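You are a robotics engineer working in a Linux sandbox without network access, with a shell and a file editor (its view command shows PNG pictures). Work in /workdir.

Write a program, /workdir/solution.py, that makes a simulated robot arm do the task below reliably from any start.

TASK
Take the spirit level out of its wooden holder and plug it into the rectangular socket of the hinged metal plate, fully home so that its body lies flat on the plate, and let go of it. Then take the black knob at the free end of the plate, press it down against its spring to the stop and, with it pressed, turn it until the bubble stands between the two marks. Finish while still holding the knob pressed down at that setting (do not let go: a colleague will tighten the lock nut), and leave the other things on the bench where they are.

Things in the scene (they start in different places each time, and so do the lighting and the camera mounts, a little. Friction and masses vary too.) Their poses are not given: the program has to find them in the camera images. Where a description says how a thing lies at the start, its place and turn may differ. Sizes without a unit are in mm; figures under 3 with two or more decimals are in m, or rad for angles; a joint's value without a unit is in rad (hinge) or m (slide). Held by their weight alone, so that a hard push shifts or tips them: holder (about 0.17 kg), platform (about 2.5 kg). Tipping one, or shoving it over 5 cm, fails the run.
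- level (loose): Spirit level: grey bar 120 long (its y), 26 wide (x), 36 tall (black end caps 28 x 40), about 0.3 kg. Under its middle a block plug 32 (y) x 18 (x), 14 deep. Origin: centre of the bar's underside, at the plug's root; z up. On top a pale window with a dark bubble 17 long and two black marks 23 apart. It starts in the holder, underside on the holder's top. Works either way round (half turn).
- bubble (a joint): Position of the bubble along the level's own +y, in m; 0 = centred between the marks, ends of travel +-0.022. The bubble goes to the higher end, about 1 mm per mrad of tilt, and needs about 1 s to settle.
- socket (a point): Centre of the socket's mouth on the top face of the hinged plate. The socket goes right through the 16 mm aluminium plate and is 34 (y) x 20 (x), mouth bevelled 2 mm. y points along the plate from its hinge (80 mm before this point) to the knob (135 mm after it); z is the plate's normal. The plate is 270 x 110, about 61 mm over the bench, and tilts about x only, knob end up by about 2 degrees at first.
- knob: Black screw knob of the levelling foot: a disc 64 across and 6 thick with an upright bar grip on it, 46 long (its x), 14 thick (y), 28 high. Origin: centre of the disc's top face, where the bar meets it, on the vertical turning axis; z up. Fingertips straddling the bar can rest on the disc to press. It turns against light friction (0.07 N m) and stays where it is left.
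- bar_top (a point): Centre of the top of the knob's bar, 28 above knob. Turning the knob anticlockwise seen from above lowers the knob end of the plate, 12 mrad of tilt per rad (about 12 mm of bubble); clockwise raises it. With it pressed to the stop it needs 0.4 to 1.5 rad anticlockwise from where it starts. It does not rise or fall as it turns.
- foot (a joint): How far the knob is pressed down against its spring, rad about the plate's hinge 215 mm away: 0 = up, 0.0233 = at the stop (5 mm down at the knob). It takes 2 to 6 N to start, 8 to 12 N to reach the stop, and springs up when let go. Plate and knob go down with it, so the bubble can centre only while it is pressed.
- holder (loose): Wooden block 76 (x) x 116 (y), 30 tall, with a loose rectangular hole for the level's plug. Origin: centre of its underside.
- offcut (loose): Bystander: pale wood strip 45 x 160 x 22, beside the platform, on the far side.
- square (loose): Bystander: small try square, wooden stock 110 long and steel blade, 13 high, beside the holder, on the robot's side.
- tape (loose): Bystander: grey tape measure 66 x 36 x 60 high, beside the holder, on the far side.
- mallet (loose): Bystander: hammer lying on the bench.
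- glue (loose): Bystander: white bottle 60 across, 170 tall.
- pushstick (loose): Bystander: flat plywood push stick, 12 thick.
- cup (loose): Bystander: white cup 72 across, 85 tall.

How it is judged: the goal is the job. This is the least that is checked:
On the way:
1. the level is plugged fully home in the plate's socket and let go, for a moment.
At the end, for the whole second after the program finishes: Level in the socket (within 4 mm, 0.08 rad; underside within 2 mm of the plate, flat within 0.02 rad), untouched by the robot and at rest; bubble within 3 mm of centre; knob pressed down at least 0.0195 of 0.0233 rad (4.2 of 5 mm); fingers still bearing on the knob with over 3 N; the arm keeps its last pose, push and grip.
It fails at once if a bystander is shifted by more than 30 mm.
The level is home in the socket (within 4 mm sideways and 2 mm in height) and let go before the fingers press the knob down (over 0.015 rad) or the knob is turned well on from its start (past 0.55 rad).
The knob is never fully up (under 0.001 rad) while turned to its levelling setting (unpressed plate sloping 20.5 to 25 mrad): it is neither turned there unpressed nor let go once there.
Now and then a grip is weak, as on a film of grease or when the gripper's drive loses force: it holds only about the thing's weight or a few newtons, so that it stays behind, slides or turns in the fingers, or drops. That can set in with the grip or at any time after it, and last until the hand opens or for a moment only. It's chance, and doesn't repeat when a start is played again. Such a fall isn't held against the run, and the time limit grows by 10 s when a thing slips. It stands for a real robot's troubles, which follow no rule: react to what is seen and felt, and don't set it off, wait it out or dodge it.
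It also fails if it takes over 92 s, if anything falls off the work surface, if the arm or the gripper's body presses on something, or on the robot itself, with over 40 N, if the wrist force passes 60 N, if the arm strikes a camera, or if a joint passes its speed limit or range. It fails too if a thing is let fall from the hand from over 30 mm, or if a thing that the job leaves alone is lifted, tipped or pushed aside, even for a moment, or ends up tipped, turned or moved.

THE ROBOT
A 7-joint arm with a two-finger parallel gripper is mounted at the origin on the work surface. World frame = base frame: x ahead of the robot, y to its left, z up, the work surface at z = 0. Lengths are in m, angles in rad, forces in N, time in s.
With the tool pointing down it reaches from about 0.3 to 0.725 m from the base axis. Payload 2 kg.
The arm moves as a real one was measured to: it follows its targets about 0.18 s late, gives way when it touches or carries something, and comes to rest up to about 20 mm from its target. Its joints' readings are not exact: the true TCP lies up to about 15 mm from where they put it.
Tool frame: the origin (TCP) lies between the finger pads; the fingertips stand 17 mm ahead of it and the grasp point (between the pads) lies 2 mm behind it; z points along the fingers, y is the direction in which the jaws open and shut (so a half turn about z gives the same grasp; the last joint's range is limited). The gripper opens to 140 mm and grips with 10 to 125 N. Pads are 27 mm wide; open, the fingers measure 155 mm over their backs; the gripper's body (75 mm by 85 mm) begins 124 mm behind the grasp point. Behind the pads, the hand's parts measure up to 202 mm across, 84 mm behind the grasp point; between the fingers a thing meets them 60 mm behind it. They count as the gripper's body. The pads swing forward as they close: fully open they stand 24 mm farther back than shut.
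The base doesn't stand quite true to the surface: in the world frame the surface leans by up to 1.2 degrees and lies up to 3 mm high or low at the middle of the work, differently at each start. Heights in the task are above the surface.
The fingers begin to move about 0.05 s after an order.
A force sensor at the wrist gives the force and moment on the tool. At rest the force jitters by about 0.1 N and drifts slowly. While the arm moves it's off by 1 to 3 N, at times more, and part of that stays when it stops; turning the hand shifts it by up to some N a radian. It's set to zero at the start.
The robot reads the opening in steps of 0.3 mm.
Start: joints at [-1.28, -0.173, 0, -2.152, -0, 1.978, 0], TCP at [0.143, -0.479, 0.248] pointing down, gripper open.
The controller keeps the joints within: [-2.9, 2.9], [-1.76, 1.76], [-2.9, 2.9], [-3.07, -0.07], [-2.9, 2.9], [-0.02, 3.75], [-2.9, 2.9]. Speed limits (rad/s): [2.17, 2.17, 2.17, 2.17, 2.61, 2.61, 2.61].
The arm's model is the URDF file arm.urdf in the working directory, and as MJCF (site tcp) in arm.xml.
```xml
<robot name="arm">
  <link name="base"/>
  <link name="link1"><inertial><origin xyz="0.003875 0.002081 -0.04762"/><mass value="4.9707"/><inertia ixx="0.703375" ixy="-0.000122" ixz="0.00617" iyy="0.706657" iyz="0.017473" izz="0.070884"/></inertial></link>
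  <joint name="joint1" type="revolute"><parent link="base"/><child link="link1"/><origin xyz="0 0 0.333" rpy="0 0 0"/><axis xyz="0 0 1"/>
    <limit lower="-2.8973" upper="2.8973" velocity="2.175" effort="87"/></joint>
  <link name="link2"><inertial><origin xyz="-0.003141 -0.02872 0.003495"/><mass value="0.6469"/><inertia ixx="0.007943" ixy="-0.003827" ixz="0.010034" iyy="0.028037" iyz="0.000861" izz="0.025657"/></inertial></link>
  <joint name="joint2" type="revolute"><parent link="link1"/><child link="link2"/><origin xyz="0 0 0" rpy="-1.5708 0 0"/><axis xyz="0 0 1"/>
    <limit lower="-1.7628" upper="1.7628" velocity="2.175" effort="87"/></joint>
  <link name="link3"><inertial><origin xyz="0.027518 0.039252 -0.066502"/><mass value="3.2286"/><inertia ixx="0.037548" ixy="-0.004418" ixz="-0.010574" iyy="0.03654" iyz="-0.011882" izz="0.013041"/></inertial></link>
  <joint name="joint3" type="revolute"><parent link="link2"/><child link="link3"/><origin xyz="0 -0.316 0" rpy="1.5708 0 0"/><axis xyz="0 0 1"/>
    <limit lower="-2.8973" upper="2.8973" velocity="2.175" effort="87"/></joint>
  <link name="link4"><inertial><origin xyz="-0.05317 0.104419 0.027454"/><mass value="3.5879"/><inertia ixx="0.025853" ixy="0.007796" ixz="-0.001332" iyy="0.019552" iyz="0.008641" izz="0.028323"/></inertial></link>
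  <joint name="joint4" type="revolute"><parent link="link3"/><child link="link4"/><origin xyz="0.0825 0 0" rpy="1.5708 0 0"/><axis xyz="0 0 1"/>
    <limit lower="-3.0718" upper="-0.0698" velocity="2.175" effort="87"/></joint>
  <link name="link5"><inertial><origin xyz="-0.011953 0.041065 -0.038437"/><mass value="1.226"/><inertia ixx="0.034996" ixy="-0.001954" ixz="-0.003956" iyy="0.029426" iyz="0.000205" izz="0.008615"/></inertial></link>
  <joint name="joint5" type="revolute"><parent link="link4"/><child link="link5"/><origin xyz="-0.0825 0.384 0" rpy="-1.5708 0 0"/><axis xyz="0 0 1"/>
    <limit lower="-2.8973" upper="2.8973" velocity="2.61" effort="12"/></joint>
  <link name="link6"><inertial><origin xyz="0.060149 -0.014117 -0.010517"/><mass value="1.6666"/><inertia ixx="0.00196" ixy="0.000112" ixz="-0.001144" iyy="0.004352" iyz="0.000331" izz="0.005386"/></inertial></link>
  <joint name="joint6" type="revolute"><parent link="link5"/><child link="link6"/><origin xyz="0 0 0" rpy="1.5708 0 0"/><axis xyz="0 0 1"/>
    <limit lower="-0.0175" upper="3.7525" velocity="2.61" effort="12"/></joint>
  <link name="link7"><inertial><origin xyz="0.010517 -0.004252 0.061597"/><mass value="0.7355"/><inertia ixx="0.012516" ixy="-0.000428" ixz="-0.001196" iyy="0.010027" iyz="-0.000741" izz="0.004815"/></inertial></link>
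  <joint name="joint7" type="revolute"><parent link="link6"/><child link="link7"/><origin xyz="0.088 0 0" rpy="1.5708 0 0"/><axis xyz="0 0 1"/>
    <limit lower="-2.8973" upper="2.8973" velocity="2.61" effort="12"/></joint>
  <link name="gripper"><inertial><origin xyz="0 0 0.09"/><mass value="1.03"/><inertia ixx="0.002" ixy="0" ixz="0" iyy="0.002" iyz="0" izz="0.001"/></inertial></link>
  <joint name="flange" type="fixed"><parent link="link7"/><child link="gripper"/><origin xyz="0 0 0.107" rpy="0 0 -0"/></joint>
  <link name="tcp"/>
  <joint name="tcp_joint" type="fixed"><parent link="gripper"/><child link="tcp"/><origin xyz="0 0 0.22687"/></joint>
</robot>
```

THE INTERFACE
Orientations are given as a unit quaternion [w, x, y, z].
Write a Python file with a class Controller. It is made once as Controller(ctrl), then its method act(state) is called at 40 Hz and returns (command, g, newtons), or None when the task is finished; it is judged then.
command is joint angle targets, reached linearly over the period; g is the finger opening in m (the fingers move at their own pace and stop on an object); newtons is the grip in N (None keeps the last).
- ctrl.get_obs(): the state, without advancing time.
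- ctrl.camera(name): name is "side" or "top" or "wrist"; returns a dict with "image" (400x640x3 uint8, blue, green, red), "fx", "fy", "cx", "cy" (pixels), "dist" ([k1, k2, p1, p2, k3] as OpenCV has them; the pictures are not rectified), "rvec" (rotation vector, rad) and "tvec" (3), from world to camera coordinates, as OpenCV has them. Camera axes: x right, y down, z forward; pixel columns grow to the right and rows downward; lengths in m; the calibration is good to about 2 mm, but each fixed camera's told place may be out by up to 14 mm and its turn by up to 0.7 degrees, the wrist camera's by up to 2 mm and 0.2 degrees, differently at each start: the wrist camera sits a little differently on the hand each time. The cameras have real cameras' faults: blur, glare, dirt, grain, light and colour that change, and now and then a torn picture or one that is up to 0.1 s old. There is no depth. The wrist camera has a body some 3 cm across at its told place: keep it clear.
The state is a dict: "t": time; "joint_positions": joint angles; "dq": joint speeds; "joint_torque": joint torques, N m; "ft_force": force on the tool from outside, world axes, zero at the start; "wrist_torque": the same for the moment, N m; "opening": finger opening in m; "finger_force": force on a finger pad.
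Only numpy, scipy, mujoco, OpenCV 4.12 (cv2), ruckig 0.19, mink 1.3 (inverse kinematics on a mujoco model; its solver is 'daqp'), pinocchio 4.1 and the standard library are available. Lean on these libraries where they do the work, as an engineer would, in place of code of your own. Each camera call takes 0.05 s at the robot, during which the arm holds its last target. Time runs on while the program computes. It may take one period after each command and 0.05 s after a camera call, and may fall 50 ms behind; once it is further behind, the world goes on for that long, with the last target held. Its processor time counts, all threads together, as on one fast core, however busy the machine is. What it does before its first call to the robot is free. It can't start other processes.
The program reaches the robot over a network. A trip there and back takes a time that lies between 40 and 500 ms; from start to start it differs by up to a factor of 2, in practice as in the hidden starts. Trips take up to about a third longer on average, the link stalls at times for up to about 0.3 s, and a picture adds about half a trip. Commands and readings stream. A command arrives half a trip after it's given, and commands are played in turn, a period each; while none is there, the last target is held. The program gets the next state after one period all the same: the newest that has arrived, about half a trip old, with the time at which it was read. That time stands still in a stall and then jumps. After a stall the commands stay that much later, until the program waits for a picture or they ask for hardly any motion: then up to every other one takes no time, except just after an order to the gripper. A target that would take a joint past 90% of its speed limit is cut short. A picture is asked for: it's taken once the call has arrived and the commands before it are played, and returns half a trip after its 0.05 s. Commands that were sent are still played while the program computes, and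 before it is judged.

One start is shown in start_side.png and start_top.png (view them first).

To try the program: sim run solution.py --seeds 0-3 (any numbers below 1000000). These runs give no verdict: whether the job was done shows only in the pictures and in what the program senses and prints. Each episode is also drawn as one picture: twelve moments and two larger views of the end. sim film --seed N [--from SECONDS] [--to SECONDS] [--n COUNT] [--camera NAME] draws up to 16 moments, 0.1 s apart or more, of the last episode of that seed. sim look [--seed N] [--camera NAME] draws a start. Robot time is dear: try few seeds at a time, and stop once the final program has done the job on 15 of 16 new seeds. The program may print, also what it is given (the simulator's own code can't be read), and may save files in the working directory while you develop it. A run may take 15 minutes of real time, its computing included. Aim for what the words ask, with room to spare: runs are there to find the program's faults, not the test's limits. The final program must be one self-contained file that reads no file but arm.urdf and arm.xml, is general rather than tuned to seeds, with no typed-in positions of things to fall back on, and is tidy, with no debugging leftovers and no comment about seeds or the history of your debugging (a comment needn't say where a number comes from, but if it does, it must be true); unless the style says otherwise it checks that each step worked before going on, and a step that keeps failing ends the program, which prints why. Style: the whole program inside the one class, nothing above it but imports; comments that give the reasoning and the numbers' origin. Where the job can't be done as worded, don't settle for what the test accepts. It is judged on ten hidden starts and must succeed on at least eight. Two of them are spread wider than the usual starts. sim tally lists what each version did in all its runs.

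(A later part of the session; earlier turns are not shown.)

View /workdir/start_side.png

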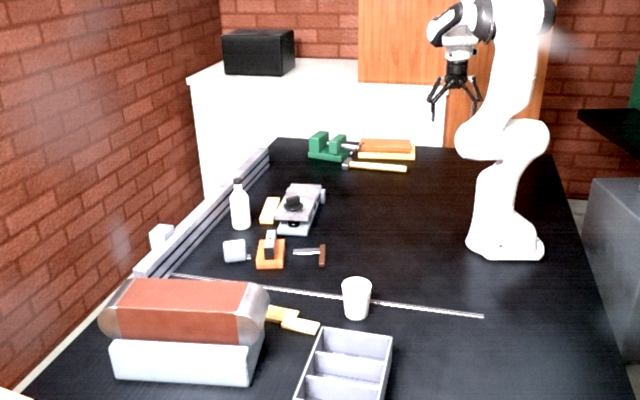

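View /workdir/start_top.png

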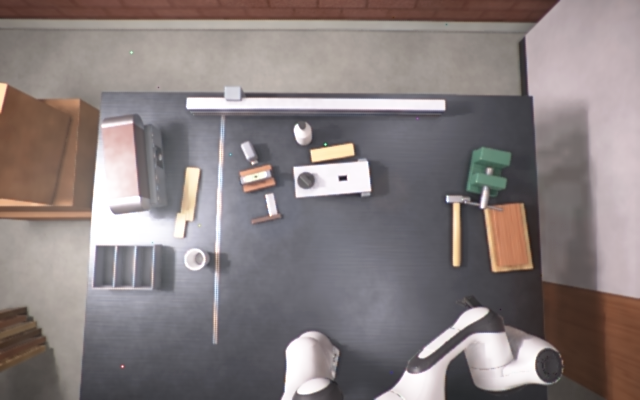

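```bash
cd /workdir; cp solution.py dev/v1.py; cat > solution.py <<'E'
import cv2
import mink
import mujoco
import numpy as np
from ruckig import InputParameter, OutputParameter, Result, Ruckig, Synchronization
from scipy.spatial.transform import Rotation


class Controller:
    """Plugs the spirit level into the plate, then presses the knob and turns it until the bubble is centred.

    The job is a generator that yields one command per period. Poses are 4x4 matrices in the world
    frame as the joint readings have it. The wrist camera's told pose follows the same readings, so
    their error cancels if a thing is measured from close by, just before it is touched.
    A hand goal is [x, y, z, yaw, pitch]: the TCP, the heading of the tool's x, and its lean about
    the jaw axis. Sizes of things are the task's, unless a comment says they were measured.
    """

    class Failure(Exception):
        """The job cannot go on; the text says why."""

    class Setback(Failure):
        """One attempt at a step went wrong; the step may be tried again."""

    DT = 0.025

    # The arm acts as springs and dampers at the joints and at the flange, with dry friction in the
    # joints. These values reproduce logged motion and joint torques (friction of joints 3 and 5 is a guess).
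    JOINT_K = np.array([40, 30, 50, 25, 35, 25, 10.0])
    JOINT_D = np.array([4, 6, 5, 5, 3, 2, 1.0])
    HAND_K = np.array([400, 400, 400, 15, 15, 15.0])
    HAND_D = np.array([37, 37, 37, 2, 2, 2.0])
    FRICTION = np.array([0.55, 1.1, 0.6, 0.95, 0.6, 0.88, 0.45])
    SAG = 3.0  # N at the hand that the arm's own gravity compensation misses, from the same logs
    LAG = 6  # periods from a command to the reading that shows it, from the same logs
    WRIST_RANGE = 2.85  # just inside the last joint's 2.9

    TIP = 0.017  # fingertips ahead of the TCP, shut
    CRUISE = 0.24  # TCP height that clears the 170 mm bottle, allowing for the readings' 15 mm
    LEVEL_WEIGHT = 3.0
    LEVEL_GRIP = 80.0
    PLUG = 0.014
    WINDOW_Z = 0.037  # the window lies just on top of the 36 mm body
    GRASP_Z = 0.025  # keeps the fingertips 8 mm above the level's underside, so they miss the plate
    PLATE_Z = 0.061
    PLATE_TILT = 0.035
    KNOB_Y = 0.135
    DISC_Z = 0.018  # disc top above the plate, measured by touch
    BAR = 0.028
    KNOB_GRIP = 40.0
    PRESS = 19.0  # the stop takes up to 12 N; joint friction can take 3 N or so off the push
    BUBBLE_PER_RAD = 0.012
    # Gripped in the middle, the bar would put the bubble at the very edge of the wrist picture.
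    # Gripped this far towards the camera, the bubble is in view and the fingertips are still on the disc.
    BAR_OFFSET = 0.011

    # Kinds of model edge, by what lies on their left: brighter, darker, redder, yellower, just
    # different; or a thin dark line.
    BRIGHT, DARK, WOOD, PALE, ANY, LINE = range(6)

    def __init__(self, ctrl):
        cv2.setNumThreads(1)
        self.ctrl = ctrl
        self.model = mujoco.MjModel.from_xml_path("arm.xml")
        self.data = mujoco.MjData(self.model)
        self.config = mink.Configuration(self.model)
        self.reach = mink.FrameTask("tcp", "site", 1.0, 0.3, lm_damping=1e-3)
        self.elbow_up = mink.PostureTask(self.model, [0, 0, 0.01, 0, 0, 0, 0])
        self.elbow_up.set_target(np.zeros(7))
        self.planner = Ruckig(5, self.DT)
        self.plan, self.step = InputParameter(5), OutputParameter(5)
        self.plan.synchronization = Synchronization.Phase
        self.integral = np.zeros(7)
        self.feedback = "all"  # position errors that are corrected: "all", "sideways" or "none"
        self.push = 0.0  # N, downwards
        self.sway = np.zeros(3)  # added to the path while feeling for the socket
        self.grip = (0.14, 40.0)
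        self.held = None  # the level's pose in the tool frame, while it is in the hand
        self.forces = []
        self.build_models()
        self.job = self.run()

    def act(self, state):
        self.state = state
        self.tool = self.tool_pose(state["joint_positions"])
        self.forces = self.forces[-7:] + [np.array(state["ft_force"])]
        return next(self.job, None)

    def say(self, text):
        print(f"{self.state['t']:5.1f} s  {text}")

    # ------------------------------------------------------------------ the job

    def run(self):
        self.begin()
        try:
            yield from self.survey()
            yield from self.find_plate()
            yield from self.mount_level()
            yield from self.take_knob()
            yield from self.centre_bubble()
        except self.Failure as why:
            self.say(f"stopped: {why}")

    def survey(self):
        """Finds plate and holder in the top picture, to about 25 mm, anywhere in front of the arm."""
        for _ in range(4):
            cam = self.look("top")
            plate, plate_score = self.search(cam, self.pose([0.53, 0, self.PLATE_Z]), (0.33, 0.56), 0.005,
                                             np.arange(-np.pi, np.pi, 0.12), 0.17, self.paint_plate)
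            holder, holder_score = self.search(cam, self.pose([0.53, 0, 0.04]), (0.33, 0.56), 0.005,
                                               np.arange(-np.pi / 2, np.pi / 2, 0.12), 0.1, self.paint_holder)
            if min(plate_score, holder_score) > 0.5:
                break
            yield from self.wait(0.3)
        else:
            raise self.Failure("the top camera does not show the plate and the holder")
        self.plate, self.holder = plate @ self.pose([0, -0.04, 0]), holder @ self.pose([0, 0, -0.01])
        # The arm is at rest now, so the camera's told pose and the joints agree and give its mount.
        view = self.view_of(self.ctrl.camera("wrist"))
        self.mount = view @ self.tool_pose(self.ctrl.get_obs()["joint_positions"])

    def find_plate(self):
        """Measures the plate with the wrist camera while nothing hides it."""
        for shift in (0.04, 0.02, 0.055, 0.0):  # another viewpoint moves any glare
            spot = self.apply(self.plate, [[0, shift, 0]])[0]
            yield from self.move([*spot[:2], self.CRUISE, self.along_plate()], rest=0.4)
            cam = self.look()
            centre, _ = self.search(cam, self.plate @ self.pose([0, 0.04, 0.008]), (0.12, 0.2), 0.003,
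                                    np.arange(-0.2, 0.21, 0.04), 0.17, self.paint_plate)
            plate, match = self.fit(cam, centre @ self.pose([0, -0.04, 0], 0, self.PLATE_TILT), self.plate_edges,
                                    [0.02, 0.02, 0.02, 0.02, 0.02, 0.1], (10, 6, 3, 2, 2))
            if match > 0.7:
                self.plate = plate
                self.say(f"socket at {plate[:3, 3].round(3)}")
                return
        raise self.Failure("the wrist camera does not find the plate")

    def along_plate(self):
        """Hand yaw along the plate, camera over the hinge end, whose edge a held level leaves in view."""
        return self.yaw_of(self.plate) + np.pi / 2

    def on_bench(self, position, yaw):
        """A pose that lies flat on the bench, whose lean is the plate's without its starting tilt."""
        T = self.plate @ self.pose([0, 0, 0], 0, -self.PLATE_TILT) @ self.pose([0, 0, 0], yaw - self.yaw_of(self.plate))
        T[:3, 3] = position
        return T

    # ------------------------------------------------------------------ the level

    def mount_level(self):
        """Gets the level into the socket, fetching it again from wherever a slip has left it."""
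        self.last_seen = None
        for _ in range(6):
            try:
                if self.last_seen is None:
                    yield from self.pick_from_holder()
                else:
                    yield from self.pick_stray()
                yield from self.carry()
                yield from self.plug_in()
                yield from self.check_seated()
                return
            except self.Setback as why:
                self.say(f"{why}; trying again")
                yield from self.back_off()
        raise self.Failure("the level could not be put in the socket")

    def back_off(self):
        """Sets down what is still in the hand and goes up clear of everything."""
        self.sway = np.zeros(3)
        if self.held is not None and self.state["opening"] < 0.012:
            self.held = None
        yield from self.move([*self.tool[:3, 3], *self.ref[3:]], guard=False)
        if self.held is not None:
            try:
                yield from self.touch_down(self.ref[2] - 0.02, 0.04)
            except self.Setback:
                self.held = None
        yield from self.let_go(max(self.state["opening"] + 0.02, 0.056))
        yield from self.move([*self.ref[:2], 0.2, *self.ref[3:]], 0.25, guard=False)

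    def pick_from_holder(self):
        yaw = self.grasp_yaw(self.holder, self.along_plate())
        yield from self.move([*self.holder[:2, 3], self.CRUISE, yaw])
        self.grip = (0.056, 40.0)  # clears the level by 15 mm a side, and the fingertips are over the holder
        for height in (0.17, 0.125):
            yield from self.move([*self.holder[:2, 3], height, yaw], rest=0.4)
            cam = self.look()
            guess, _ = self.search(cam, self.holder @ self.pose([0, 0, 0.01]), (0.1, 0.12), 0.002,
                                   np.arange(-0.2, 0.21, 0.04), 0.1, self.paint_holder)
            guess = self.on_bench(guess[:3, 3] - [0, 0, 0.01], self.yaw_of(guess))
            holder, match = self.fit(cam, guess, self.holder_edges, [0.02, 0.02, 0.01, 1e-4, 1e-4, 0.1], (10, 6, 3, 2, 2))
            if match > 0.45:
                self.holder = holder
                yaw = self.nearest(self.yaw_of(holder) + np.pi / 2, yaw)
            elif height == 0.17:
                self.holder[:3, 3] += self.apply(self.pose([0, 0, 0], yaw), [[0.005, 0, 0]])[0]
                raise self.Setback("the wrist camera does not find the holder")
        level, _ = self.see_level(cam, self.holder, self.resting_edges, (0.005, 0.006), [0.003, 0.003, 1e-4, 1e-4, 1e-4, 0.05])
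        yaw = self.nearest(self.yaw_of(level) + np.pi / 2, yaw)
        yield from self.move([*level[:2, 3], self.ref[2], yaw], rest=0.1)
        # Glare can put the seen height 10 mm out, so the fingertips feel for the holder's top.
        yield from self.move([*level[:2, 3], level[2, 3] + self.TIP + 0.01, yaw], 0.15, rest=0.3)
        yield from self.touch_down(0.04)
        top = self.tool[2, 3] - self.TIP + self.swing(self.state["opening"])
        eye = np.linalg.inv(cam["view"])[:3, 3]
        level[:3, 3] += (level[:3, 3] - eye) * (top - level[2, 3]) / (level[2, 3] - eye[2])
        self.push, self.feedback = 0.0, "all"
        yield from self.move(self.grasp_goal(level, yaw, self.GRASP_Z), 0.1, rest=0.4)
        level, _ = self.see_level(self.look(), level, self.resting_edges, (0.003, 0.005), [0.003, 0.003, 1e-4, 1e-4, 1e-4, 0.05])
        yield from self.grasp(level, self.grasp_goal(level, yaw, self.GRASP_Z))
        self.check_grip()

    def grasp_yaw(self, thing, preferred):
        """Of the two equal grasps across a thing, the one nearer the preferred yaw, if the last joint has room."""
        yaw, bearing = self.nearest(self.yaw_of(thing) + np.pi / 2, preferred), np.arctan2(thing[1, 3], thing[0, 3])
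        return yaw if abs(yaw - bearing) < self.WRIST_RANGE - 0.25 else self.nearest(yaw, bearing)

    def grasp_goal(self, level, yaw, height):
        """The hand square to the level, with the TCP at the given height over its origin."""
        yaw = self.nearest(self.yaw_of(level) + np.pi / 2, yaw)
        axis = level[:3, 1] * np.sign(level[:2, 1] @ [np.cos(yaw), np.sin(yaw)])
        return np.r_[self.apply(level, [[0, 0, height]])[0], yaw, -np.arcsin(axis[2])]

    def grasp(self, level, goal):
        """Closes on the level and lifts it clear of what it stood in."""
        self.last_seen = level[:3, 3].copy()
        yield from self.move(goal, 0.08)
        yield from self.settle(0.0012, 0.8)
        opening, self.feedback = self.grip[0], "none"
        for _ in range(3):
            self.grip = (0.0, self.LEVEL_GRIP)
            yield from self.wait(0.65)
            if self.state["opening"] < 0.012:
                raise self.Setback("the fingers closed on nothing")
            if self.state["finger_force"] > self.LEVEL_GRIP / 2:
                break
            self.say("the grip is weak; gripping again")
            self.grip = (opening, 40.0)
            yield from self.wait(0.5)
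        self.held = np.linalg.inv(self.tool) @ level
        yield from self.move(self.ref + [0, 0, 0.03, 0, 0], 0.1, rest=0.2)
        self.feedback = "all"

    def check_grip(self):
        """Just after the lift a poor grip costs least: the level goes back down where it came from."""
        # The level works either way round, so let its y be the tool's x; the pads have set it upright between them.
        self.held = self.held @ self.pose([0, 0, 0], np.pi * (self.held[0, 1] < 0))
        self.held = self.held @ self.pose([0, 0, 0], roll=-np.arcsin(self.held[1, 2] * self.held[1, 0]))
        if self.see_held(self.look()) > 0.006 or self.state["finger_force"] < self.LEVEL_GRIP / 2:
            raise self.Setback("the level slips in the fingers")
        self.say("level in hand")

    def see_held(self, cam):
        """Updates the level's pose in the hand and returns how far it has slipped."""
        before = cam["tool"] @ self.held
        level, score = self.see_level(cam, before, self.level_edges, (0.002, 0.004), [0.002, 0.003, 3e-4, 0.002, 0.003, 0.02])
        # One picture tells depth and tilt poorly, so they are only changed on clear evidence of a slip.
        pivot = self.pose([0, 0, self.GRASP_Z])
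        slips = [pivot @ self.pose([0, y, z], 0, tilt) @ np.linalg.inv(pivot) for tilt in np.arange(-0.4, 0.41, 0.1)
                 for z in np.arange(-0.02, 0.011, 0.005) for y in np.arange(-0.012, 0.0121, 0.001)]
        guess = self.best_of(cam, level @ np.array(slips), self.level_edges[::2])
        slipped, slipped_score = self.see_level(cam, guess, self.level_edges, (0, 0), [0.002, 0.005, 0.01, 0.15, 0.003, 0.02])
        if slipped_score > score + 0.08:
            level = slipped
        self.held = np.linalg.inv(cam["tool"]) @ level
        return np.linalg.norm(np.diff([self.apply(T, [[0, 0, -self.PLUG]])[0] for T in (before, level)], axis=0))

    def hand_for(self, level):
        """The hand goal that brings the held level to the given pose."""
        yaw, pitch, _ = Rotation.from_matrix((level @ np.linalg.inv(self.held))[:3, :3]).as_euler("ZYX")
        yaw = self.nearest(yaw, self.along_plate(), 2 * np.pi)
        return np.r_[level[:3, 3] - self.hand_rotation(yaw, pitch) @ self.held[:3, 3], yaw, pitch]

    def carry_to(self, goal):
        """Goes over a goal just above the plate, no higher than needed, since a low fall does least harm."""
        knob = self.knob_pose(0)[:2, 3]
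        over_knob = np.linalg.norm(np.linspace(self.ref[:2], goal[:2]) - knob, axis=1).min() < 0.115
        height = max(self.ref[2], goal[2] + (0.062 if over_knob else 0.012))
        yield from self.move([*self.ref[:2], height, *self.ref[3:]], 0.25)
        yield from self.move([*goal[:2], height, *goal[3:]], 0.3)
        yield from self.move([*goal[:2], goal[2] + 0.012, *goal[3:]], 0.2)

    def carry(self):
        yield from self.carry_to(self.hand_for(self.plate @ self.pose([0, 0, self.PLUG + 0.01])))
        yield from self.wait(0.3)

    def plug_in(self):
        for _ in range(3):
            yield from self.line_up()
            yield from self.touch_down(0.045)
            if self.plug_height() > self.PLUG / 2:
                yield from self.feel_for_socket()
            self.feedback = "none"
            yield from self.press(10.0, 0.8)
            if self.plug_height() < self.PLUG / 2:
                self.say(f"plug is home, underside {1000 * self.plug_height():+.1f} mm from the plate as seen")
                yield from self.press(2.0, 0.3)
                yield from self.let_go(0.056)
                return
            self.say("the plug stands on the rim")
            self.push, self.feedback = 0.0, "all"
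            yield from self.move(self.ref + [0, 0, 0.012, 0, 0], 0.1, rest=0.3)
        raise self.Setback("the plug does not go in")

    def line_up(self):
        """Level and plate are measured in the same picture, so only their difference has to be right."""
        for i in range(5):
            cam = self.look()
            slip = self.see_held(cam)
            if slip > 0.006:
                self.say(f"the level has slipped {1000 * slip:.0f} mm in the fingers")
            seen = self.see_plate(cam)
            goal = self.hand_for(self.plate @ self.pose([0, 0, self.PLUG + 0.007]))
            aligned = i > 0 and seen and np.linalg.norm(goal[:2] - self.ref[:2]) < 0.0012
            yield from self.move(goal, 0.06)
            yield from self.settle(0.0008, 1.0)
            if aligned:
                return

    def plug_height(self):
        """Of the held level's underside over the plate: 0 at home, the plug's depth on the rim."""
        return (np.linalg.inv(self.plate) @ self.tool @ self.held)[2, 3]

    def feel_for_socket(self):
        """Spirals out under a light push until the plug drops. Friction takes up the first few mm of the sway."""
        self.feedback, self.push = "none", 7.0
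        rim, start = self.tool[2, 3], self.tool[:2, 3].copy()
        radius, angle = 0.0, 0.0
        for _ in range(round(5.0 / self.DT)):
            if self.tool[2, 3] < rim - 0.004:
                break
            if np.linalg.norm(self.tool[:2, 3] - start) < 0.005:
                radius = min(radius + 0.005 * self.DT, 0.018)
            angle += 2 * np.pi * 0.9 * self.DT
            self.sway = radius * np.array([np.cos(angle), np.sin(angle), 0])
            yield self.tick()
        self.say(f"felt for the socket, sank {1000 * (rim - self.tool[2, 3]):.0f} mm")
        self.aim([*self.tool[:2, 3], *self.ref[2:]], 0.05)
        for self.sway in np.linspace(self.sway, np.zeros(3), 8):
            yield self.tick()
        yield from self.wait(0.3)
        yield from self.follow(self.push)

    def let_go(self, opening):
        self.held, self.grip, self.push = None, (min(opening, 0.14), 40.0), 0.0
        yield from self.wait(0.5)
        self.feedback = "all"

    def check_seated(self):
        """Looks from over the knob: seen aslant, a level that stands high is out of place in the picture."""
        goal = self.on_bar(self.knob_pose(np.pi / 4), self.BAR + 0.05)
        yield from self.move([*self.ref[:2], goal[2], *self.ref[3:]], 0.2)
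        self.grip = (0.07, 40.0)
        yield from self.move(goal, rest=0.3)
        for _ in range(3):
            cam = self.look()
            self.see_plate(cam)
            level, score = self.see_level(cam, self.plate, self.level_edges, (0.005, 0.008), [0.002, 0.002, 0.004, 0.003, 0.003, 0.05])
            offset = (np.linalg.inv(self.plate) @ level)[:3, 3]
            bubble, match = self.see_bubble(cam, level)
            # Flat on the sloping plate, the bubble is at the knob end of its travel.
            if score > 0.25 and np.abs(offset).max() < 0.0045 and match > 0.6 and bubble > 0.018:
                self.say(f"level seated, {(1000 * offset).round(1)} mm from the socket as seen")
                return
            yield from self.wait(0.3)
        raise self.Setback("the level is not seated")

    # ------------------------------------------------------------------ a level that has slipped

    def pick_stray(self):
        level, on_side = yield from self.find_level()
        if on_side:
            yield from self.lay_across_plate(level)
            level, on_side = yield from self.find_level(close_by=True)
        if on_side:
            yield from self.stand_up(level)
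            level, on_side = yield from self.find_level(close_by=True)
        if on_side:
            raise self.Setback("the level has fallen over again")
        goal = self.grasp_goal(level, self.ref[3], self.GRASP_Z)
        self.grip = (0.056, 40.0)
        yield from self.move(np.r_[self.apply(level, [[0, 0, 0.075]])[0], goal[3:]], 0.15, rest=0.2)
        yield from self.grasp(level, goal)
        self.check_grip()

    def find_level(self, close_by=False):
        """Returns the level's pose and whether it lies on its side (then z is up and x towards the window)."""
        self.grip = (0.14, 40.0)
        height = self.plate[2, 3] + 0.115 if close_by else self.CRUISE
        for shift in ((0, 0), (-0.06, 0), (0, 0.08), (0, -0.08)):
            yield from self.move([*(self.last_seen[:2] + shift), height, self.ref[3]], rest=0.35)
            level, on_side, score = self.spot_level(self.look(), self.last_seen)
            if score < 0.4:
                continue
            # A second look, from close by and square on, gives the height and confirms the find.
            yaw = self.grasp_yaw(level, self.yaw_of(self.plate) if on_side else self.along_plate())
            if not close_by or not on_side:
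                self.grip = (0.085, 40.0)
                yield from self.move([*level[:2, 3], self.ref[2], yaw], spin=1.8)
                yield from self.move([*level[:2, 3], max(level[2, 3] + 0.095, 0.145), yaw], 0.2, rest=0.35)
                edges = self.side_edges if on_side else self.level_edges
                level, score = self.see_level(self.look(), level, edges, (0.008, 0.008), [0.01, 0.01, 0.02, 0.1, 0.02, 0.1])
            if score > 0.3:
                self.say(f"level found {'on its side' if on_side else 'upright'} at {level[:3, 3].round(3)}")
                self.last_seen = level[:3, 3].copy()
                return level, on_side
            yield from self.move([*self.ref[:2], height, self.ref[3]])
        raise self.Failure("the level is not to be seen upright or on its side near where it fell")

    def lay_across_plate(self, level):
        """Takes the lying level to the plate, the one place where there is known to be room to turn it."""
        middle = level @ self.pose([0.0115, 0, 0])  # halfway between the window and the plug's end
        goal = self.grasp_goal(middle, self.ref[3], 0.008)  # fingertips 7 mm above what it lies on
        yield from self.move([*goal[:2], goal[2] + 0.045, *goal[3:]], 0.15, rest=0.1)
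        yield from self.grasp(middle, goal)
        spot = self.apply(self.plate, [[0, -0.03, 0.014 + 0.008 + 0.008]])[0]
        yield from self.carry_to(np.r_[spot, self.yaw_of(self.plate), 0])
        yield from self.settle(0.002, 0.5)
        yield from self.touch_down(0.05, 0.03)
        yield from self.let_go(0.085)
        yield from self.move([*self.ref[:2], self.plate[2, 3] + 0.115, self.ref[3]], 0.25)

    def stand_up(self, level):
        """Grips the end caps with the hand leaning to the window's side, and leans it a quarter turn the other way."""
        yaw = self.nearest(self.yaw_of(level), self.along_plate())
        window_side = np.sign(level[:3, 0] @ self.plate[:3, 1])
        # The larger share of the lean goes towards the robot's centre line, where the arm has reach to spare.
        pitch = window_side * np.pi / 4 - np.clip(0.75 * self.plate[1, 3], -0.19, 0.19)
        centre = self.apply(level, [[0.018, 0, 0.005]])[0]
        tcp = centre + 0.01 * self.hand_rotation(yaw, pitch)[:, 2]  # the pads reach 10 mm past the caps' middle
        yield from self.move([*tcp[:2], tcp[2] + 0.06, yaw, pitch], spin=1.8, rest=0.1)
        yield from self.grasp(level, np.r_[tcp, yaw, pitch])
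        pitch -= window_side * np.pi / 2
        spot = self.apply(self.plate, [[0, -0.045, self.PLUG + 0.018 + 0.015]])[0]
        yield from self.move([*(spot + 0.01 * self.hand_rotation(yaw, pitch)[:, 2]), yaw, pitch], rest=0.3)
        yield from self.touch_down(0.05, 0.03)
        yield from self.let_go(0.14)
        yield from self.move(self.ref + [0, 0, 0.06, 0, 0], 0.2)
        yield from self.move([*spot[:2], self.plate[2, 3] + 0.115, self.yaw_of(self.plate)], spin=1.8)

    # ------------------------------------------------------------------ the knob

    def knob_pose(self, angle):
        centre = self.apply(self.plate, [[0, self.KNOB_Y, self.DISC_Z]])[0]
        return self.pose(centre, self.yaw_of(self.plate) + angle)

    def on_bar(self, knob, height, turn=0.0):
        """The hand along the bar, fingertips at the given height over the disc, camera towards the level."""
        yaw = self.nearest(self.yaw_of(knob), self.yaw_of(self.plate) + 1.0, 2 * np.pi) + turn
        place = knob[:2, 3] - self.BAR_OFFSET * np.array([np.cos(yaw), np.sin(yaw)])
        return np.r_[place, knob[2, 3] + self.TIP + height, yaw]

    def take_knob(self):
        """Straddles the bar and presses with the fingertips on the disc, so the push does not hang on the grip."""
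        angles = np.arange(-0.6, np.pi - 0.6, 0.03)
        for _ in range(3):
            evidence = np.zeros(len(angles))  # the bar is black on black, so several views are added up
            for height in (0.035, 0.015, None):
                knob, scores = self.see_knob(self.look(), angles)
                evidence += scores
                knob = knob @ self.pose([0, 0, 0], angles[evidence.argmax()])
                yield from self.move(self.on_bar(knob, self.BAR + (height or 0.012)), 0.15, rest=0.3 if height else 0)
            self.grip = (0.03, 40.0)  # 8 mm a side to spare, yet the fingertips are over the disc
            yield from self.wait(0.2)
            yield from self.settle(0.0012, 1.0)
            yield from self.move(self.on_bar(knob, 0.01), 0.04, rest=0.25)
            try:
                yield from self.touch_down(0.035)
                if self.tool[2, 3] - self.TIP > knob[2, 3] + self.BAR / 2:
                    raise self.Setback("a fingertip is on top of the bar")
                self.feedback = "none"
                self.grip = (0.0, self.KNOB_GRIP)
                yield from self.wait(0.5)
                if not 0.009 < self.state["opening"] < 0.018:
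                    raise self.Setback("the bar is not square between the fingers")
                break
            except self.Setback as why:
                self.say(f"{why}; trying again")
                yield from self.let_go(0.04)
                yield from self.move([*self.ref[:2], knob[2, 3] + self.TIP + self.BAR + 0.05, self.ref[3]], 0.15)
                self.grip = (0.07, 40.0)
                yield from self.wait(0.4)
        else:
            raise self.Failure("the knob's bar could not be gripped")
        self.knob, up = knob, self.tool[2, 3]
        yield from self.press(self.PRESS, 1.5)
        if self.force() < 14:
            raise self.Failure("the knob could not be pressed to its stop")
        self.say(f"knob pressed with {self.force():.0f} N, a further {1000 * (up - self.tool[2, 3]):.1f} mm after the touch")

    def centre_bubble(self):
        """Turns by the bubble's reading until it stays centred. The knob is never let up."""
        turn, stop = 0.0, self.tool[2, 3]
        for _ in range(8):
            if self.state["finger_force"] < self.KNOB_GRIP / 3:
                self.say("the grip on the bar is weak; gripping again, still pressing")
                for self.grip in ((0.024, self.KNOB_GRIP), (0.0, self.KNOB_GRIP)):
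                    yield from self.wait(0.5)
            if self.force() < 15 or self.tool[2, 3] > stop + 0.0007:
                yield from self.press(self.PRESS + 2, 1.0)
            yield from self.wait(1.2)  # the bubble needs about 1 s
            bubble = yield from self.read_bubble()
            self.say(f"bubble at {1000 * bubble:+.1f} mm, knob turned {turn:.2f} rad, pressed with {self.force():.0f} N")
            if abs(bubble) < 0.0008 and self.force() > 13:
                self.say("done, holding the knob down")
                return
            room = self.WRIST_RANGE + self.path[-1][6]  # an anticlockwise turn lowers the last joint
            if room < 0.01 and bubble > 0:
                raise self.Failure("the wrist can turn no further")
            turn += min(bubble / self.BUBBLE_PER_RAD, 1.6, room)
            goal = self.on_bar(self.knob, 0, turn)
            yield from self.move([*goal[:2], self.ref[2], goal[3]], 0.05, spin=0.7, guard=False)
        raise self.Failure("the bubble does not come to the middle")

    def read_bubble(self):
        """The bubble's place between the marks, once two pictures in a row agree on it."""
        last = None
        for _ in range(8):
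            cam = self.look()
            self.see_plate(cam)
            level, _ = self.see_level(cam, self.plate, self.level_edges, (0.003, 0.006), [0.002, 0.004, 0.001, 0.003, 0.003, 0.03])
            bubble, match = self.see_bubble(cam, level)
            if match > 0.6:
                if last is not None and abs(bubble - last) < 0.0006:
                    return (bubble + last) / 2
                last = bubble
            yield from self.wait(0.15)
        raise self.Failure("the bubble cannot be read")

    # ------------------------------------------------------------------ motion

    def tool_pose(self, q):
        self.data.qpos[:] = q
        mujoco.mj_kinematics(self.model, self.data)
        T = np.eye(4)
        T[:3, :3], T[:3, 3] = self.data.site_xmat[0].reshape(3, 3), self.data.site_xpos[0]
        return T

    @staticmethod
    def hand_rotation(yaw, pitch):
        return Rotation.from_euler("ZYX", [yaw, pitch, np.pi]).as_matrix()

    @staticmethod
    def nearest(angle, to, period=np.pi):
        return angle + period * round((to - angle) / period)

    @staticmethod
    def swing(opening):
        """How far the pads stand back from shut: 24 mm fully open, on an arc."""
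        return 0.024 * (opening / 0.14) ** 2

    def begin(self):
        self.path = [np.array(self.state["joint_positions"])] * 10
        self.ref = np.r_[self.tool[:3, 3], np.arctan2(self.tool[1, 0], self.tool[0, 0]), 0]
        self.plan.current_position = self.ref.tolist()
        self.aim(self.ref)

    def aim(self, goal, speed=0.35, spin=1.2):
        self.plan.target_position = np.r_[goal, 0][:5].tolist()
        self.plan.max_velocity = [speed] * 3 + [spin, 0.6]
        self.plan.max_acceleration = [0.7] * 3 + [2.5, 1.5]
        self.plan.max_jerk = [4.0] * 3 + [15.0, 10.0]
        self.arrived = False

    def tick(self):
        """Advances the path by a period and returns the command that makes the arm follow it."""
        if self.held is not None:
            if self.state["opening"] < 0.012:
                raise self.Setback("the level has dropped from the fingers")
            self.last_seen = self.tool[:3, 3].copy()
        if not self.arrived:
            self.arrived = self.planner.update(self.plan, self.step) != Result.Working
            self.step.pass_to_input(self.plan)
            self.ref = np.array(self.step.new_position)
        turn = mink.SO3.from_matrix(self.hand_rotation(*self.ref[3:]))
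        self.reach.set_target(mink.SE3.from_rotation_and_translation(turn, self.ref[:3] + self.sway))
        self.config.update(self.path[-1])
        for _ in range(2):
            self.config.integrate_inplace(mink.solve_ik(self.config, [self.reach, self.elbow_up], 1.0, "daqp", 1e-8), 1.0)
        self.path = self.path[1:] + [self.config.q.copy()]
        return self.path[-1] + self.lead(), *self.grip

    def lead(self):
        """The arm is a soft spring, so each torque it needs is asked for as an offset of its target."""
        model, data, path = self.model, self.data, self.path
        data.qpos[:] = path[-1]
        mujoco.mj_forward(model, data)
        flange, tcp, inertial = np.zeros((6, 7)), np.zeros((6, 7)), np.zeros(7)
        mujoco.mj_jacBody(model, data, flange[:3], flange[3:], model.body("gripper").id)
        mujoco.mj_jacSite(model, data, tcp[:3], tcp[3:], 0)
        stiffness = np.diag(self.JOINT_K) + flange.T @ (self.HAND_K[:, None] * flange)
        damping = np.diag(self.JOINT_D) + flange.T @ (self.HAND_D[:, None] * flange)
        speed = (path[-1] - path[-2]) / self.DT
        mujoco.mj_mulM(model, data, inertial, np.clip((path[-1] - 2 * path[-2] + path[-3]) / self.DT**2, -4, 4))

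        error = path[-1 - self.LAG] - self.state["joint_positions"]
        if self.feedback == "sideways":
            error -= np.linalg.pinv(tcp)[:, 2] * (tcp[2] @ error)
        elif self.feedback == "none":
            error *= 0
        # At speed the error is mostly the link's uncertain delay, so it counts for little then.
        error = np.clip(error, -0.02, 0.02) / (1 + (np.abs(path[-1] - path[0]).max() / 0.033) ** 2)
        self.integral = np.clip(self.integral + 2.0 * self.DT * stiffness @ error, -3 * self.FRICTION, 3 * self.FRICTION)
        lift = self.SAG + self.LEVEL_WEIGHT * (self.held is not None) - self.push
        torque = damping @ speed + inertial + self.integral + tcp[2] * lift
        # Making up for all of the friction would set the arm hunting.
        torque += 0.7 * self.FRICTION * np.clip(speed / 0.02 + error / 0.002, -1, 1)
        return np.linalg.solve(stiffness, torque)

    def wait(self, seconds):
        for _ in range(round(seconds / self.DT)):
            yield self.tick()

    def move(self, goal, speed=0.35, rest=0.0, spin=1.2, guard=True):
        self.aim(goal, speed, spin)
        while not self.arrived:
            # Well above the sensor's error in motion, well below the 40 N that the arm may press with.
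            if guard and np.linalg.norm(np.median(self.forces, 0)) > 18:
                raise self.Setback("the hand has run into something")
            yield self.tick()
        yield from self.wait(rest)

    def settle(self, tolerance, limit):
        """Waits until the TCP has stayed over its goal for 0.2 s, or for the limit."""
        calm = 0
        for _ in range(round(limit / self.DT)):
            yield self.tick()
            calm = calm + 1 if np.linalg.norm(self.tool[:2, 3] - self.ref[:2]) < tolerance else 0
            if calm >= 8:
                return

    def force(self):
        """Upward force on the hand since the last touch-down began."""
        return np.median(self.forces[-5:], 0)[2] - self.zero

    def touch_down(self, depth, speed=0.02):
        """Goes down slowly until something pushes back, and stays there with a light push."""
        self.zero, self.feedback = np.median(self.forces, 0)[2], "sideways"
        # Force that was there already is contact, not drift, if it is more than the sensor's few newtons.
        self.zero = min(self.zero, 3.0 - self.LEVEL_WEIGHT * (self.held is not None))
        self.aim(self.ref - [0, 0, depth, 0, 0], speed)
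        while self.force() < 3.0:
            if self.arrived:
                raise self.Setback("nothing is felt under the hand")
            yield self.tick()
        yield from self.follow(4.0)

    def follow(self, push):
        """Brings the goal to the hand's height, trading the spring's pull for the given push."""
        self.aim([*self.plan.target_position[:2], self.tool[2, 3], *self.ref[3:]], 0.05)
        for self.push in np.linspace(self.push, push, 10):
            yield self.tick()

    def press(self, newtons, seconds):
        """Ramps the push to the given force, then trims it by the wrist sensor."""
        half = round(seconds / self.DT / 2)
        for self.push in np.linspace(self.push, newtons, half):
            yield self.tick()
        for i in range(half):
            if i > self.LAG:
                self.push = np.clip(self.push + 2.5 * self.DT * (newtons - self.force()), newtons - 3, newtons + 8)
            yield self.tick()

    # ------------------------------------------------------------------ seeing things

    def build_models(self):
        """Edges of the things, in their own frames, as rows of [point, direction, kind, wall height below]."""
        # The plate's ends, the window's size and the caps' inner edges were measured in wrist pictures.
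        self.plate_edges = self.outline([(0.055, -0.095), (0.055, 0.175), (-0.055, 0.175), (-0.055, -0.095)], 0, self.BRIGHT, 0, 0.005)
        self.holder_edges = self.outline([(0.038, -0.058), (0.038, 0.058), (-0.038, 0.058), (-0.038, -0.058)], 0, self.WOOD, 0.03)
        self.disc_edges = self.outline(self.oval(0.032, 0.032, 48), 0, self.DARK, 0.006)
        self.bar_edges = self.both_ways(self.segment((-0.02, -0.0065), (0.02, -0.0065), self.BAR, self.ANY, 0, 0.002),
                                        self.segment((0.0225, -0.005), (0.0225, 0.005), self.BAR, self.ANY, 0, 0.002))
        z = self.WINDOW_Z
        self.level_edges = self.both_ways(
            self.segment((0.0093, -0.034), (0.0093, 0.034), z, self.BRIGHT),
            self.segment((0.008, 0.0358), (-0.008, 0.0358), z, self.PALE, 0, 0.003),
            self.segment((0.013, -0.05), (0.013, 0.05), 0.036, self.ANY, 0.036, 0.006),
            self.segment((0.011, 0.0547), (-0.011, 0.0547), z, self.BRIGHT, 0, 0.003),
            # Only the ends of the marks, which the bubble never covers.
            self.segment((0.0055, 0.0115), (0.0085, 0.0115), z, self.LINE, 0, 0.0005),
            self.segment((-0.0085, 0.0115), (-0.0055, 0.0115), z, self.LINE, 0, 0.0005))
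        # In the holder the bubble is centred, and it still shows when glare has washed out the marks.
        self.resting_edges = np.vstack([self.level_edges, self.outline(self.oval(0.0058, 0.008, 24), z, self.DARK)])
        self.side_edges = np.vstack([
            self.segment((0.0365, -0.054), (0.0365, 0.054), 0.013, self.ANY),
            self.segment((0, 0.054), (0, 0.018), 0.013, self.ANY),
            self.segment((0, -0.018), (0, -0.054), 0.013, self.ANY),
            self.segment((0.034, 0.056), (0.002, 0.056), 0.013, self.BRIGHT, 0, 0.002),
            self.segment((0.002, -0.056), (0.034, -0.056), 0.013, self.BRIGHT, 0, 0.002),
            self.segment((-0.002, 0.016), (-0.013, 0.016), 0.009, self.ANY, 0, 0.0015),
            self.segment((-0.014, 0.015), (-0.014, -0.015), 0.009, self.ANY, 0, 0.002),
            self.segment((-0.013, -0.016), (-0.002, -0.016), 0.009, self.ANY, 0, 0.0015)])

    @staticmethod
    def paint_plate(x, y):
        """About the plate's middle: bright but for socket and knob; once with the bench around it, once without."""
        shade = (abs(x) < 0.055) & (abs(y) < 0.135) & ((abs(x) > 0.01) | (abs(y + 0.04) > 0.017)) & (np.hypot(x, y - 0.095) > 0.032)
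        return [("grey", shade, (abs(x) < 0.07) & (abs(y) < 0.15)), ("grey", shade, (abs(x) < 0.048) & (abs(y - 0.02) < 0.11))]

    @staticmethod
    def paint_holder(x, y):
        """Two reddish strips of wood with the level's pale window between them."""
        block, window = (abs(x) < 0.038) & (abs(y) < 0.058), (abs(x) < 0.01) & (abs(y) < 0.045)
        around = (abs(x) < 0.057) & (abs(y) < 0.077)
        return [("red", block & (abs(x) > 0.013), around), ("grey", 0.6 * block + 0.4 * window, around)]

    def see_plate(self, cam):
        """Updates the plate's pose from the part of it that is in view; says whether that worked."""
        plate, match = self.fit(cam, self.plate, self.plate_edges, [0.01, 0.01, 0.001, 0.003, 0.003, 0.03], (12, 6, 3, 2))
        if match > 0.5:
            self.plate = plate
        return match > 0.5

    def see_level(self, cam, guess, edges, span, slack):
        """Tries the model at shifts within the span, fits it from the best, and returns pose and score."""
        xs, ys = (np.arange(-s, s + 1e-6, 0.001) for s in span)
        level = self.best_of(cam, guess @ np.array([self.pose([x, y, 0]) for x in xs for y in ys]), edges)
        level, _ = self.fit(cam, level, edges, slack, (4, 3, 2, 2))
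        return level, self.score(cam, level[None], edges)[0]

    def spot_level(self, cam, near):
        """Searches around a place for the level, upright or on its side; returns pose, which, and score."""
        step, found = 0.002, []
        cells = np.arange(-85, 86) * step
        for top in self.plate[2, 3] - self.PLATE_Z + np.array([0.035, 0.065, 0.1]):  # on bench, holder or plate
            for yaw in np.arange(0, np.pi, 0.09):
                frame = self.on_bench([*near[:2], top], yaw)
                flat, seen = self.flatten(cam, frame, cells, cells)
                across, along = (np.tanh(np.abs(np.gradient(flat[..., 1], axis=k)) / 10) * seen for k in (0, 1))
                sides = cv2.dilate(cv2.blur(across, (45, 1)), np.ones((3, 1)))
                ends = cv2.dilate(cv2.blur(along, (1, 11)), np.ones((1, 5)))
                for half in (6, 9):  # half the top's and half the side's width, in cells
                    bar = np.roll(sides, half, 0) * np.roll(sides, -half, 0) * np.roll(ends, 28, 1) * np.roll(ends, -28, 1)
                    i, j = np.unravel_index(bar.argmax(), bar.shape)
                    found.append((bar[i, j], half == 9, frame @ self.pose([cells[i], cells[j], 0])))
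        best = (None, False, 0.0)
        for on_side in (False, True):
            tried = []
            for _, _, frame in sorted((f for f in found if f[1] == on_side), key=lambda f: -f[0]):
                if len(tried) == 6 or any(np.linalg.norm(frame[:3, 3] - place) < 0.015 for place in tried):
                    continue
                tried.append(frame[:3, 3])
                if on_side:  # the plug may point either way
                    edges, starts = self.side_edges, [self.pose([0, 0, 0], a) @ self.pose([-0.018, 0, -0.013]) for a in (0, np.pi)]
                else:  # it may stand flat or have tipped onto an end cap, by atan(14 / 44)
                    edges, starts = self.level_edges, [self.pose([0, 0, 0], 0, a) @ self.pose([0, 0, -0.036]) for a in (-0.3, 0, 0.3)]
                for start in starts:
                    level, score = self.see_level(cam, frame @ start, edges, (0.003, 0.004), [0.01, 0.01, 0.02, 0.03, 0.02, 0.1])
                    best = max(best, (level, on_side, score), key=lambda b: b[2])
        return best

    def see_knob(self, cam, angles):
        """Returns the disc's pose, turned like the plate, and how well the bar fits at each of the angles."""
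        self.see_plate(cam)
        knob, match = self.fit(cam, self.knob_pose(0), self.disc_edges, [0.003, 0.003, 1e-4, 1e-4, 1e-4, 1e-4], (6, 3, 2))
        if match < 0.6:
            knob = self.knob_pose(0)
        shifts = np.array([self.pose([0, y, z]) for y in (-0.001, 0, 0.001) for z in (-0.003, 0, 0.003)])
        poses = np.array([knob @ self.pose([0, 0, 0], a) @ shifts for a in angles])
        return knob, self.score(cam, poses.reshape(-1, 4, 4), self.bar_edges).reshape(len(angles), -1).max(1)

    def see_bubble(self, cam, level):
        """Returns the bubble's place along the level's y and how well a dark oval matches there."""
        xs, ys = np.arange(-19, 20) * 0.0004, np.arange(-85, 86) * 0.0004
        flat, seen = self.flatten(cam, level @ self.pose([0, 0, self.WINDOW_Z]), xs, ys)
        grey = cv2.morphologyEx(flat[..., 1], cv2.MORPH_CLOSE, np.ones((1, 9), np.uint8))  # wipes out the thin marks
        best = (0.0, 0.0)
        for y in np.arange(-0.024, 0.0241, 0.0002):
            oval = np.clip((np.hypot(xs[:, None] / 0.0058, (ys - y) / 0.008) - 1) / 0.15, -1, 1)
            use = (seen > 0) & (np.abs(ys - y) < 0.013)
            if (oval[use] < 0).sum() > 250 and grey[use].std() > 2:  # over a quarter of the bubble in view
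                best = max(best, (np.corrcoef(oval[use], grey[use])[0, 1], y))
        return best[1], best[0]

    # ------------------------------------------------------------------ geometry and picture tools

    @staticmethod
    def pose(position, yaw=0.0, tilt=0.0, roll=0.0):
        """Turned about z, then about its own x, then about its own y."""
        T = np.eye(4)
        T[:3, 3] = position
        for angle, axis in ((yaw, 2), (tilt, 0), (roll, 1)):
            if angle:
                T[:3, :3] = T[:3, :3] @ cv2.Rodrigues(angle * np.eye(3)[axis])[0]
        return T

    @staticmethod
    def yaw_of(T):
        return np.arctan2(-T[0, 1], T[1, 1])

    @staticmethod
    def apply(T, points):
        return np.asarray(points) @ np.swapaxes(T[..., :3, :3], -1, -2) + T[..., None, :3, 3]

    @staticmethod
    def segment(a, b, z, kind, wall=0.0, pitch=0.004):
        a, b = np.array([*a, z]), np.array([*b, z])
        length = np.linalg.norm(b - a)
        n = max(1, round(length / pitch))
        return np.array([[*(a + (b - a) * (i + 0.5) / n), *((b - a) / length), kind, wall] for i in range(n)])

    def outline(self, corners, *style):
        """A closed edge through corners that run anticlockwise, so that its left is the inside."""
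        return np.vstack([self.segment(corners[i - 1], corners[i], *style) for i in range(len(corners))])

    @staticmethod
    def oval(a, b, n):
        return [(a * np.cos(t), b * np.sin(t)) for t in np.arange(n) * 2 * np.pi / n]

    @staticmethod
    def both_ways(*edges):
        """The edges and their copies after a half turn about z."""
        edges = np.vstack(edges)
        return np.vstack([edges, edges * [-1, -1, 1, -1, -1, 1, 1, 1]])

    @staticmethod
    def view_of(cam):
        view = np.eye(4)
        view[:3, :3], view[:3, 3] = cv2.Rodrigues(np.array(cam["rvec"], float))[0], np.ravel(cam["tvec"])
        return view

    def look(self, name="wrist"):
        cam = dict(self.ctrl.camera(name))
        cam["view"] = self.view_of(cam)
        if name == "wrist":
            cam["tool"], cam["opening"] = np.linalg.inv(cam["view"]) @ self.mount, self.ctrl.get_obs()["opening"]
        return self.prepare(cam)

    def prepare(self, cam):
        """Smooths the grain and marks which pixels are clear of the fingers."""
        cam["smooth"] = cv2.GaussianBlur(cam["image"].astype(np.float32), (0, 0), 0.7)
        cam["clear"] = np.zeros(cam["image"].shape[:2], np.uint8)
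        cam["clear"][2:-2, 2:-2] = 1
        if "tool" in cam:
            # Each part is two cross-sections (half width, inner y, outer y, z), sized to cover it in the picture.
            half, back = cam["opening"] / 2, self.swing(cam["opening"])
            pad = [(0.015, half + 0.001, half + 0.009, 0.019 - back), (0.015, half + 0.001, half + 0.009, -0.05 - back)]
            links = [(0.02, half + 0.001, half + 0.05, -0.05 - back), (0.02, 0.008 + 0.3 * half, 0.06 + 0.3 * half, -0.13)]
            for side in (-1, 1):
                for part in (pad, links):
                    corners = [(x, side * y, z) for w, a, b, z in part for x in (-w, w) for y in (a, b)]
                    cv2.fillConvexPoly(cam["clear"], cv2.convexHull(self.project(cam, cam["tool"], corners).round().astype(np.int32)), 0)
        return cam

    def project(self, cam, T, points):
        """OpenCV's lens model, for a whole batch of poses at once."""
        X = self.apply(cam["view"] @ T, points)
        x, y = X[..., 0] / X[..., 2], X[..., 1] / X[..., 2]
        k1, k2, p1, p2, k3 = cam["dist"]
        r = np.minimum(x * x + y * y, 1.2)  # beyond the picture's corners the polynomial would fold back
        f = 1 + r * (k1 + r * (k2 + r * k3))
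        return np.stack([cam["fx"] * (x * f + 2 * p1 * x * y + p2 * (r + 2 * x * x)) + cam["cx"],
                         cam["fy"] * (y * f + p1 * (r + 2 * y * y) + 2 * p2 * x * y) + cam["cy"]], -1)

    @staticmethod
    def sample(image, pixels):
        return cv2.remap(image, pixels.astype(np.float32), None, cv2.INTER_LINEAR)

    def flatten(self, cam, T, xs, ys):
        """The picture and its clear mask, resampled on the xy plane of a pose."""
        grid = np.stack(np.meshgrid(xs, ys, [0.0], indexing="ij"), -1).reshape(-1, 3)
        pixels = self.project(cam, T, grid).reshape(len(xs), len(ys), 2)
        return self.sample(cam["smooth"], pixels), self.sample(cam["clear"], pixels)

    def search(self, cam, T, half, step, yaws, size, paint):
        """Finds a painted pattern in the plane of a pose by normalised correlation, which ignores the lighting."""
        xs, ys = (np.arange(-round(h / step), round(h / step) + 1) * step for h in half)
        flat, _ = self.flatten(cam, T, xs, ys)
        layers = {"grey": flat.mean(2), "red": flat[..., 2] - flat[..., 0]}
        cells = np.arange(-round(size / step), round(size / step) + 1) * step
        X, Y = np.meshgrid(cells, cells, indexing="ij")
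        best = (-1.0, 0, 0, 0)
        for yaw in yaws:
            scores = []
            for name, shade, mask in paint(np.cos(yaw) * X + np.sin(yaw) * Y, np.cos(yaw) * Y - np.sin(yaw) * X):
                layer, mask = layers[name], mask.astype(np.float32)
                shade = cv2.GaussianBlur(shade.astype(np.float32), (0, 0), 0.8)
                shade = (shade - np.average(shade, weights=mask)) * mask
                spread = cv2.filter2D(layer**2, -1, mask) - cv2.filter2D(layer, -1, mask) ** 2 / mask.sum()
                noise = 4 * mask.sum()  # two grey levels, so that blank patches do not match
                scores.append(cv2.filter2D(layer, -1, shade / np.linalg.norm(shade)) / np.sqrt(np.maximum(spread, 0) + noise))
            score = np.mean(scores, 0)
            i, j = np.unravel_index(score.argmax(), score.shape)
            best = max(best, (score[i, j], xs[i], ys[j], yaw))
        return T @ self.pose([best[1], best[2], 0], best[3]), best[0]

    def silhouette(self, cam, T, edges):
        """The edges' points; where the wall under an edge faces the camera, the wall's foot is the outline."""
        eye = np.linalg.inv(cam["view"] @ T)[:3, 3]
        points = edges[:, :3].copy()
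        points[:, 2] -= edges[:, 7] * (np.sum((eye - points) * np.cross(edges[:, 3:6], [0, 0, 1]), 1) > 0)
        return points

    def trace(self, cam, T, points, edges):
        """Pixels of the points, with the picture directions along their edges and to their right."""
        pixels = self.project(cam, T, points)
        along = self.project(cam, T, points + 1e-4 * edges[:, 3:6]) - pixels
        along /= np.linalg.norm(along, axis=-1, keepdims=True)
        return pixels, along, along[..., ::-1] * [-1, 1]

    def response(self, kinds, left, middle, right):
        """How much the colours across an edge look like its kind, in grey levels."""
        blue, green, red = np.moveaxis(left - right, -1, 0)
        return np.select([kinds == kind for kind in (self.BRIGHT, self.DARK, self.WOOD, self.PALE, self.ANY)],
                         [green, -green, red - blue, green - blue, np.sqrt((blue**2 + green**2 + red**2) / 3)],
                         (left + right - 2 * middle)[..., 1])

    def score(self, cam, poses, edges):
        """Mean edge strength, 0 to 1, of the visible part of a model at each of many similar poses."""
        pixels, _, across = self.trace(cam, poses, self.silhouette(cam, poses[len(poses) // 2], edges), edges)
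        strength = self.response(edges[:, 6], *(self.sample(cam["smooth"], pixels + k * across) for k in (-1.3, 0, 1.3)))
        seen = self.sample(cam["clear"], pixels)
        return np.sum(np.tanh(strength / 25) * seen, 1) / np.maximum(seen.sum(1), 0.75 * len(edges))

    def best_of(self, cam, poses, edges):
        return poses[self.score(cam, poses, edges).argmax()]

    def fit(self, cam, start, edges, slack, reaches):
        """Pulls a model onto the picture's edges; returns its pose and the share of visible points that match.

        Slack is how far each of x, y, z and the turns about them may be expected to be from the start;
        reaches are the search distances of the rounds, in pixels. A seventh unknown is the amount by
        which over-exposure fattens bright shapes, which would otherwise make them seem nearer.
        """
        T, change, slack = start, np.zeros(7), np.r_[slack, 0.7]
        swell = np.isin(edges[:, 6], (self.BRIGHT, self.WOOD)) * 1.0 - (edges[:, 6] == self.DARK)

        def moved(c):
            M = np.eye(4)
            M[:3, :3], M[:3, 3] = cv2.Rodrigues(c[3:6])[0], c[:3]
            return start @ M

        for reach in reaches:
            points = self.silhouette(cam, T, edges)
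            pixels, along, across = self.trace(cam, T, points, edges)
            offsets = np.arange(-reach - 1.5, reach + 1.6, 0.5)
            line = pixels[:, None] + offsets[:, None] * across[:, None]
            profile = sum(self.sample(cam["smooth"], line + k * along[:, None]) for k in (-1.5, 0, 1.5)) / 3
            seen = self.sample(cam["clear"], pixels[:, None] + np.array([[-2], [0], [2]]) * across[:, None]).all(1)
            strength = self.response(edges[:, 6:7], profile[:, :-4], profile[:, 2:-2], profile[:, 4:])
            offsets = offsets[2:-2]
            peak = 1 + np.argmax((strength * (1 - 0.4 * (offsets / reach) ** 2))[:, 1:-1], 1)
            a, b, c = (strength[np.arange(len(peak)), peak + k] for k in (-1, 0, 1))
            shift = offsets[peak] + 0.25 * np.clip((a - c) / np.minimum(a - 2 * b + c, -1e-3), -2, 2)  # parabola's top
            target = pixels + shift[:, None] * across
            trust = seen * np.clip((b - 3) / 15, 0, 1)  # about 3 grey levels of an edge may be grain
            for _ in range(3):
                pixels = self.project(cam, T, points)
                miss = np.sum((target - pixels) * across, 1) - swell * change[6]
                nudged = np.array([moved(change + 1e-5 * e) for e in np.eye(6, 7)])
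                J = np.c_[np.sum((self.project(cam, nudged, points) - pixels) * across, -1).T / 1e-5, swell]
                weight = trust / (1 + (miss / (0.3 * reach)) ** 2) ** 2
                change += np.linalg.solve(J.T @ (weight[:, None] * J) + np.diag(slack**-2), J.T @ (weight * miss) - change / slack**2)
                T = moved(change)
        return T, np.sum((trust > 0.2) & (np.abs(miss) < 1.2)) / max(seen.sum(), len(edges) / 3)
E
cat > dev/off.py <<'E'
import sys,pickle,glob,time; sys.path[:0]=['dev','.']
from solution import *
np.set_printoptions(precision=4,suppress=True,linewidth=170)
C=Controller(None)
def load(f):
    P,L,S,F=pickle.load(open(f,'rb'))
    def cam(i):
        c=dict(P[i][1]); c.setdefault('opening',P[i][2]['opening']); return C.prepare(c)
    return P,L,S,F,cam
def draw(c,T,e):
    im=c['image'].copy()
    for u in C.project(c,T,C.silhouette(c,T,e)): cv2.circle(im,tuple(u.round().astype(int)),0,(0,0,255))
    return im
def eul(T): return np.r_[T[:3,3],Rotation.from_matrix(T[:3,:3]).as_euler('ZXY')]
def mont(I,w,fn='m.png'):
    I=list(I)
    while len(I)%w: I.append(I[0]*0)
    cv2.imwrite(fn,np.vstack([np.hstack(I[i:i+w]) for i in range(0,len(I),w)]))
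E
cat > dev/t_spot.py <<'E'
from off import *
I=[]
for f in sorted(glob.glob('dev/drops/*')):
    P,L,S,F,cam=load(f); C.plate=F[0][2]
    for i in (-2,-1):
        c=cam(i); t=time.time(); T,side,s=C.spot_level(c,cam(-2)['tool'][:3,3]); print(f[-15:],side,round(s,2),eul(T),round(time.time()-t,2))
        I.append(draw(c,T,C.side_edges if side else C.level_edges)[:,100:540])
mont(I,4)
E
python3 dev/t_spot.py
cat > dev/t_held.py <<'E'
from off import *
for f in sorted(glob.glob('dev/old/*')):
    P,L,S,F,cam=load(f); print(f); lv=[x for x in F if len(x[4])>100 and 4 in x[4][:,6]]
    for k,T0,T,q,e,a in lv:
        c=cam(k); t=time.time()
        if k in (3,4):
            R,s=C.see_level(c,T0,C.resting_edges,(.005,.006),[.003,.003,1e-4,1e-4,1e-4,.05]); print(k,'rest',(R-T)[:3,3]*1000,round(s,2))
        elif k in(5,6,7):
            C.held=np.linalg.inv(c['tool'])@T; d=C.see_held(c); print(k,'held',round(d*1000,1),C.held[:3,3]*1000,round(C.score(c,(c['tool']@C.held)[None],C.level_edges)[0],2),round(time.time()-t,2),end=' | ')
            good=C.held.copy()
            for dz,tl in((.008,0),(.015,0),(0,.2),(.01,-.15)):
                C.held=good@C.pose([0,0,dz+.025],0,tl)@C.pose([0,0,-.025]); C.see_held(c); print(((np.linalg.inv(good)@C.held@[0,0,-.014,1])[1:3]*1000+[0,14]).round(1),end='')
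            print()
    ang=np.arange(-.6,np.pi-.6,.03)
    for k in range(9,len(P)):
        c=cam(k); C.plate=[x for x in F if x[0]==k][0][1]; C.see_plate(c)
        R,s=C.see_level(c,C.plate,C.level_edges,(.005,.008),[.002,.002,.004,.003,.003,.05]); print(k,'seat',(np.linalg.inv(C.plate)@R)[:3,3]*1000,round(s,2),np.array(C.see_bubble(c,R)),end=' ')
        if k<12:
            K,sc=C.see_knob(c,ang); b=ang[sc.argmax()]; print('bar',round(b,2),round(sc.max(),2),round(sc[abs(np.sin(ang-b))>.35].max(),2),(np.linalg.inv(C.plate)@K)[:3,3]*1000,end='')
        print()
E
python3 dev/t_held.py
```

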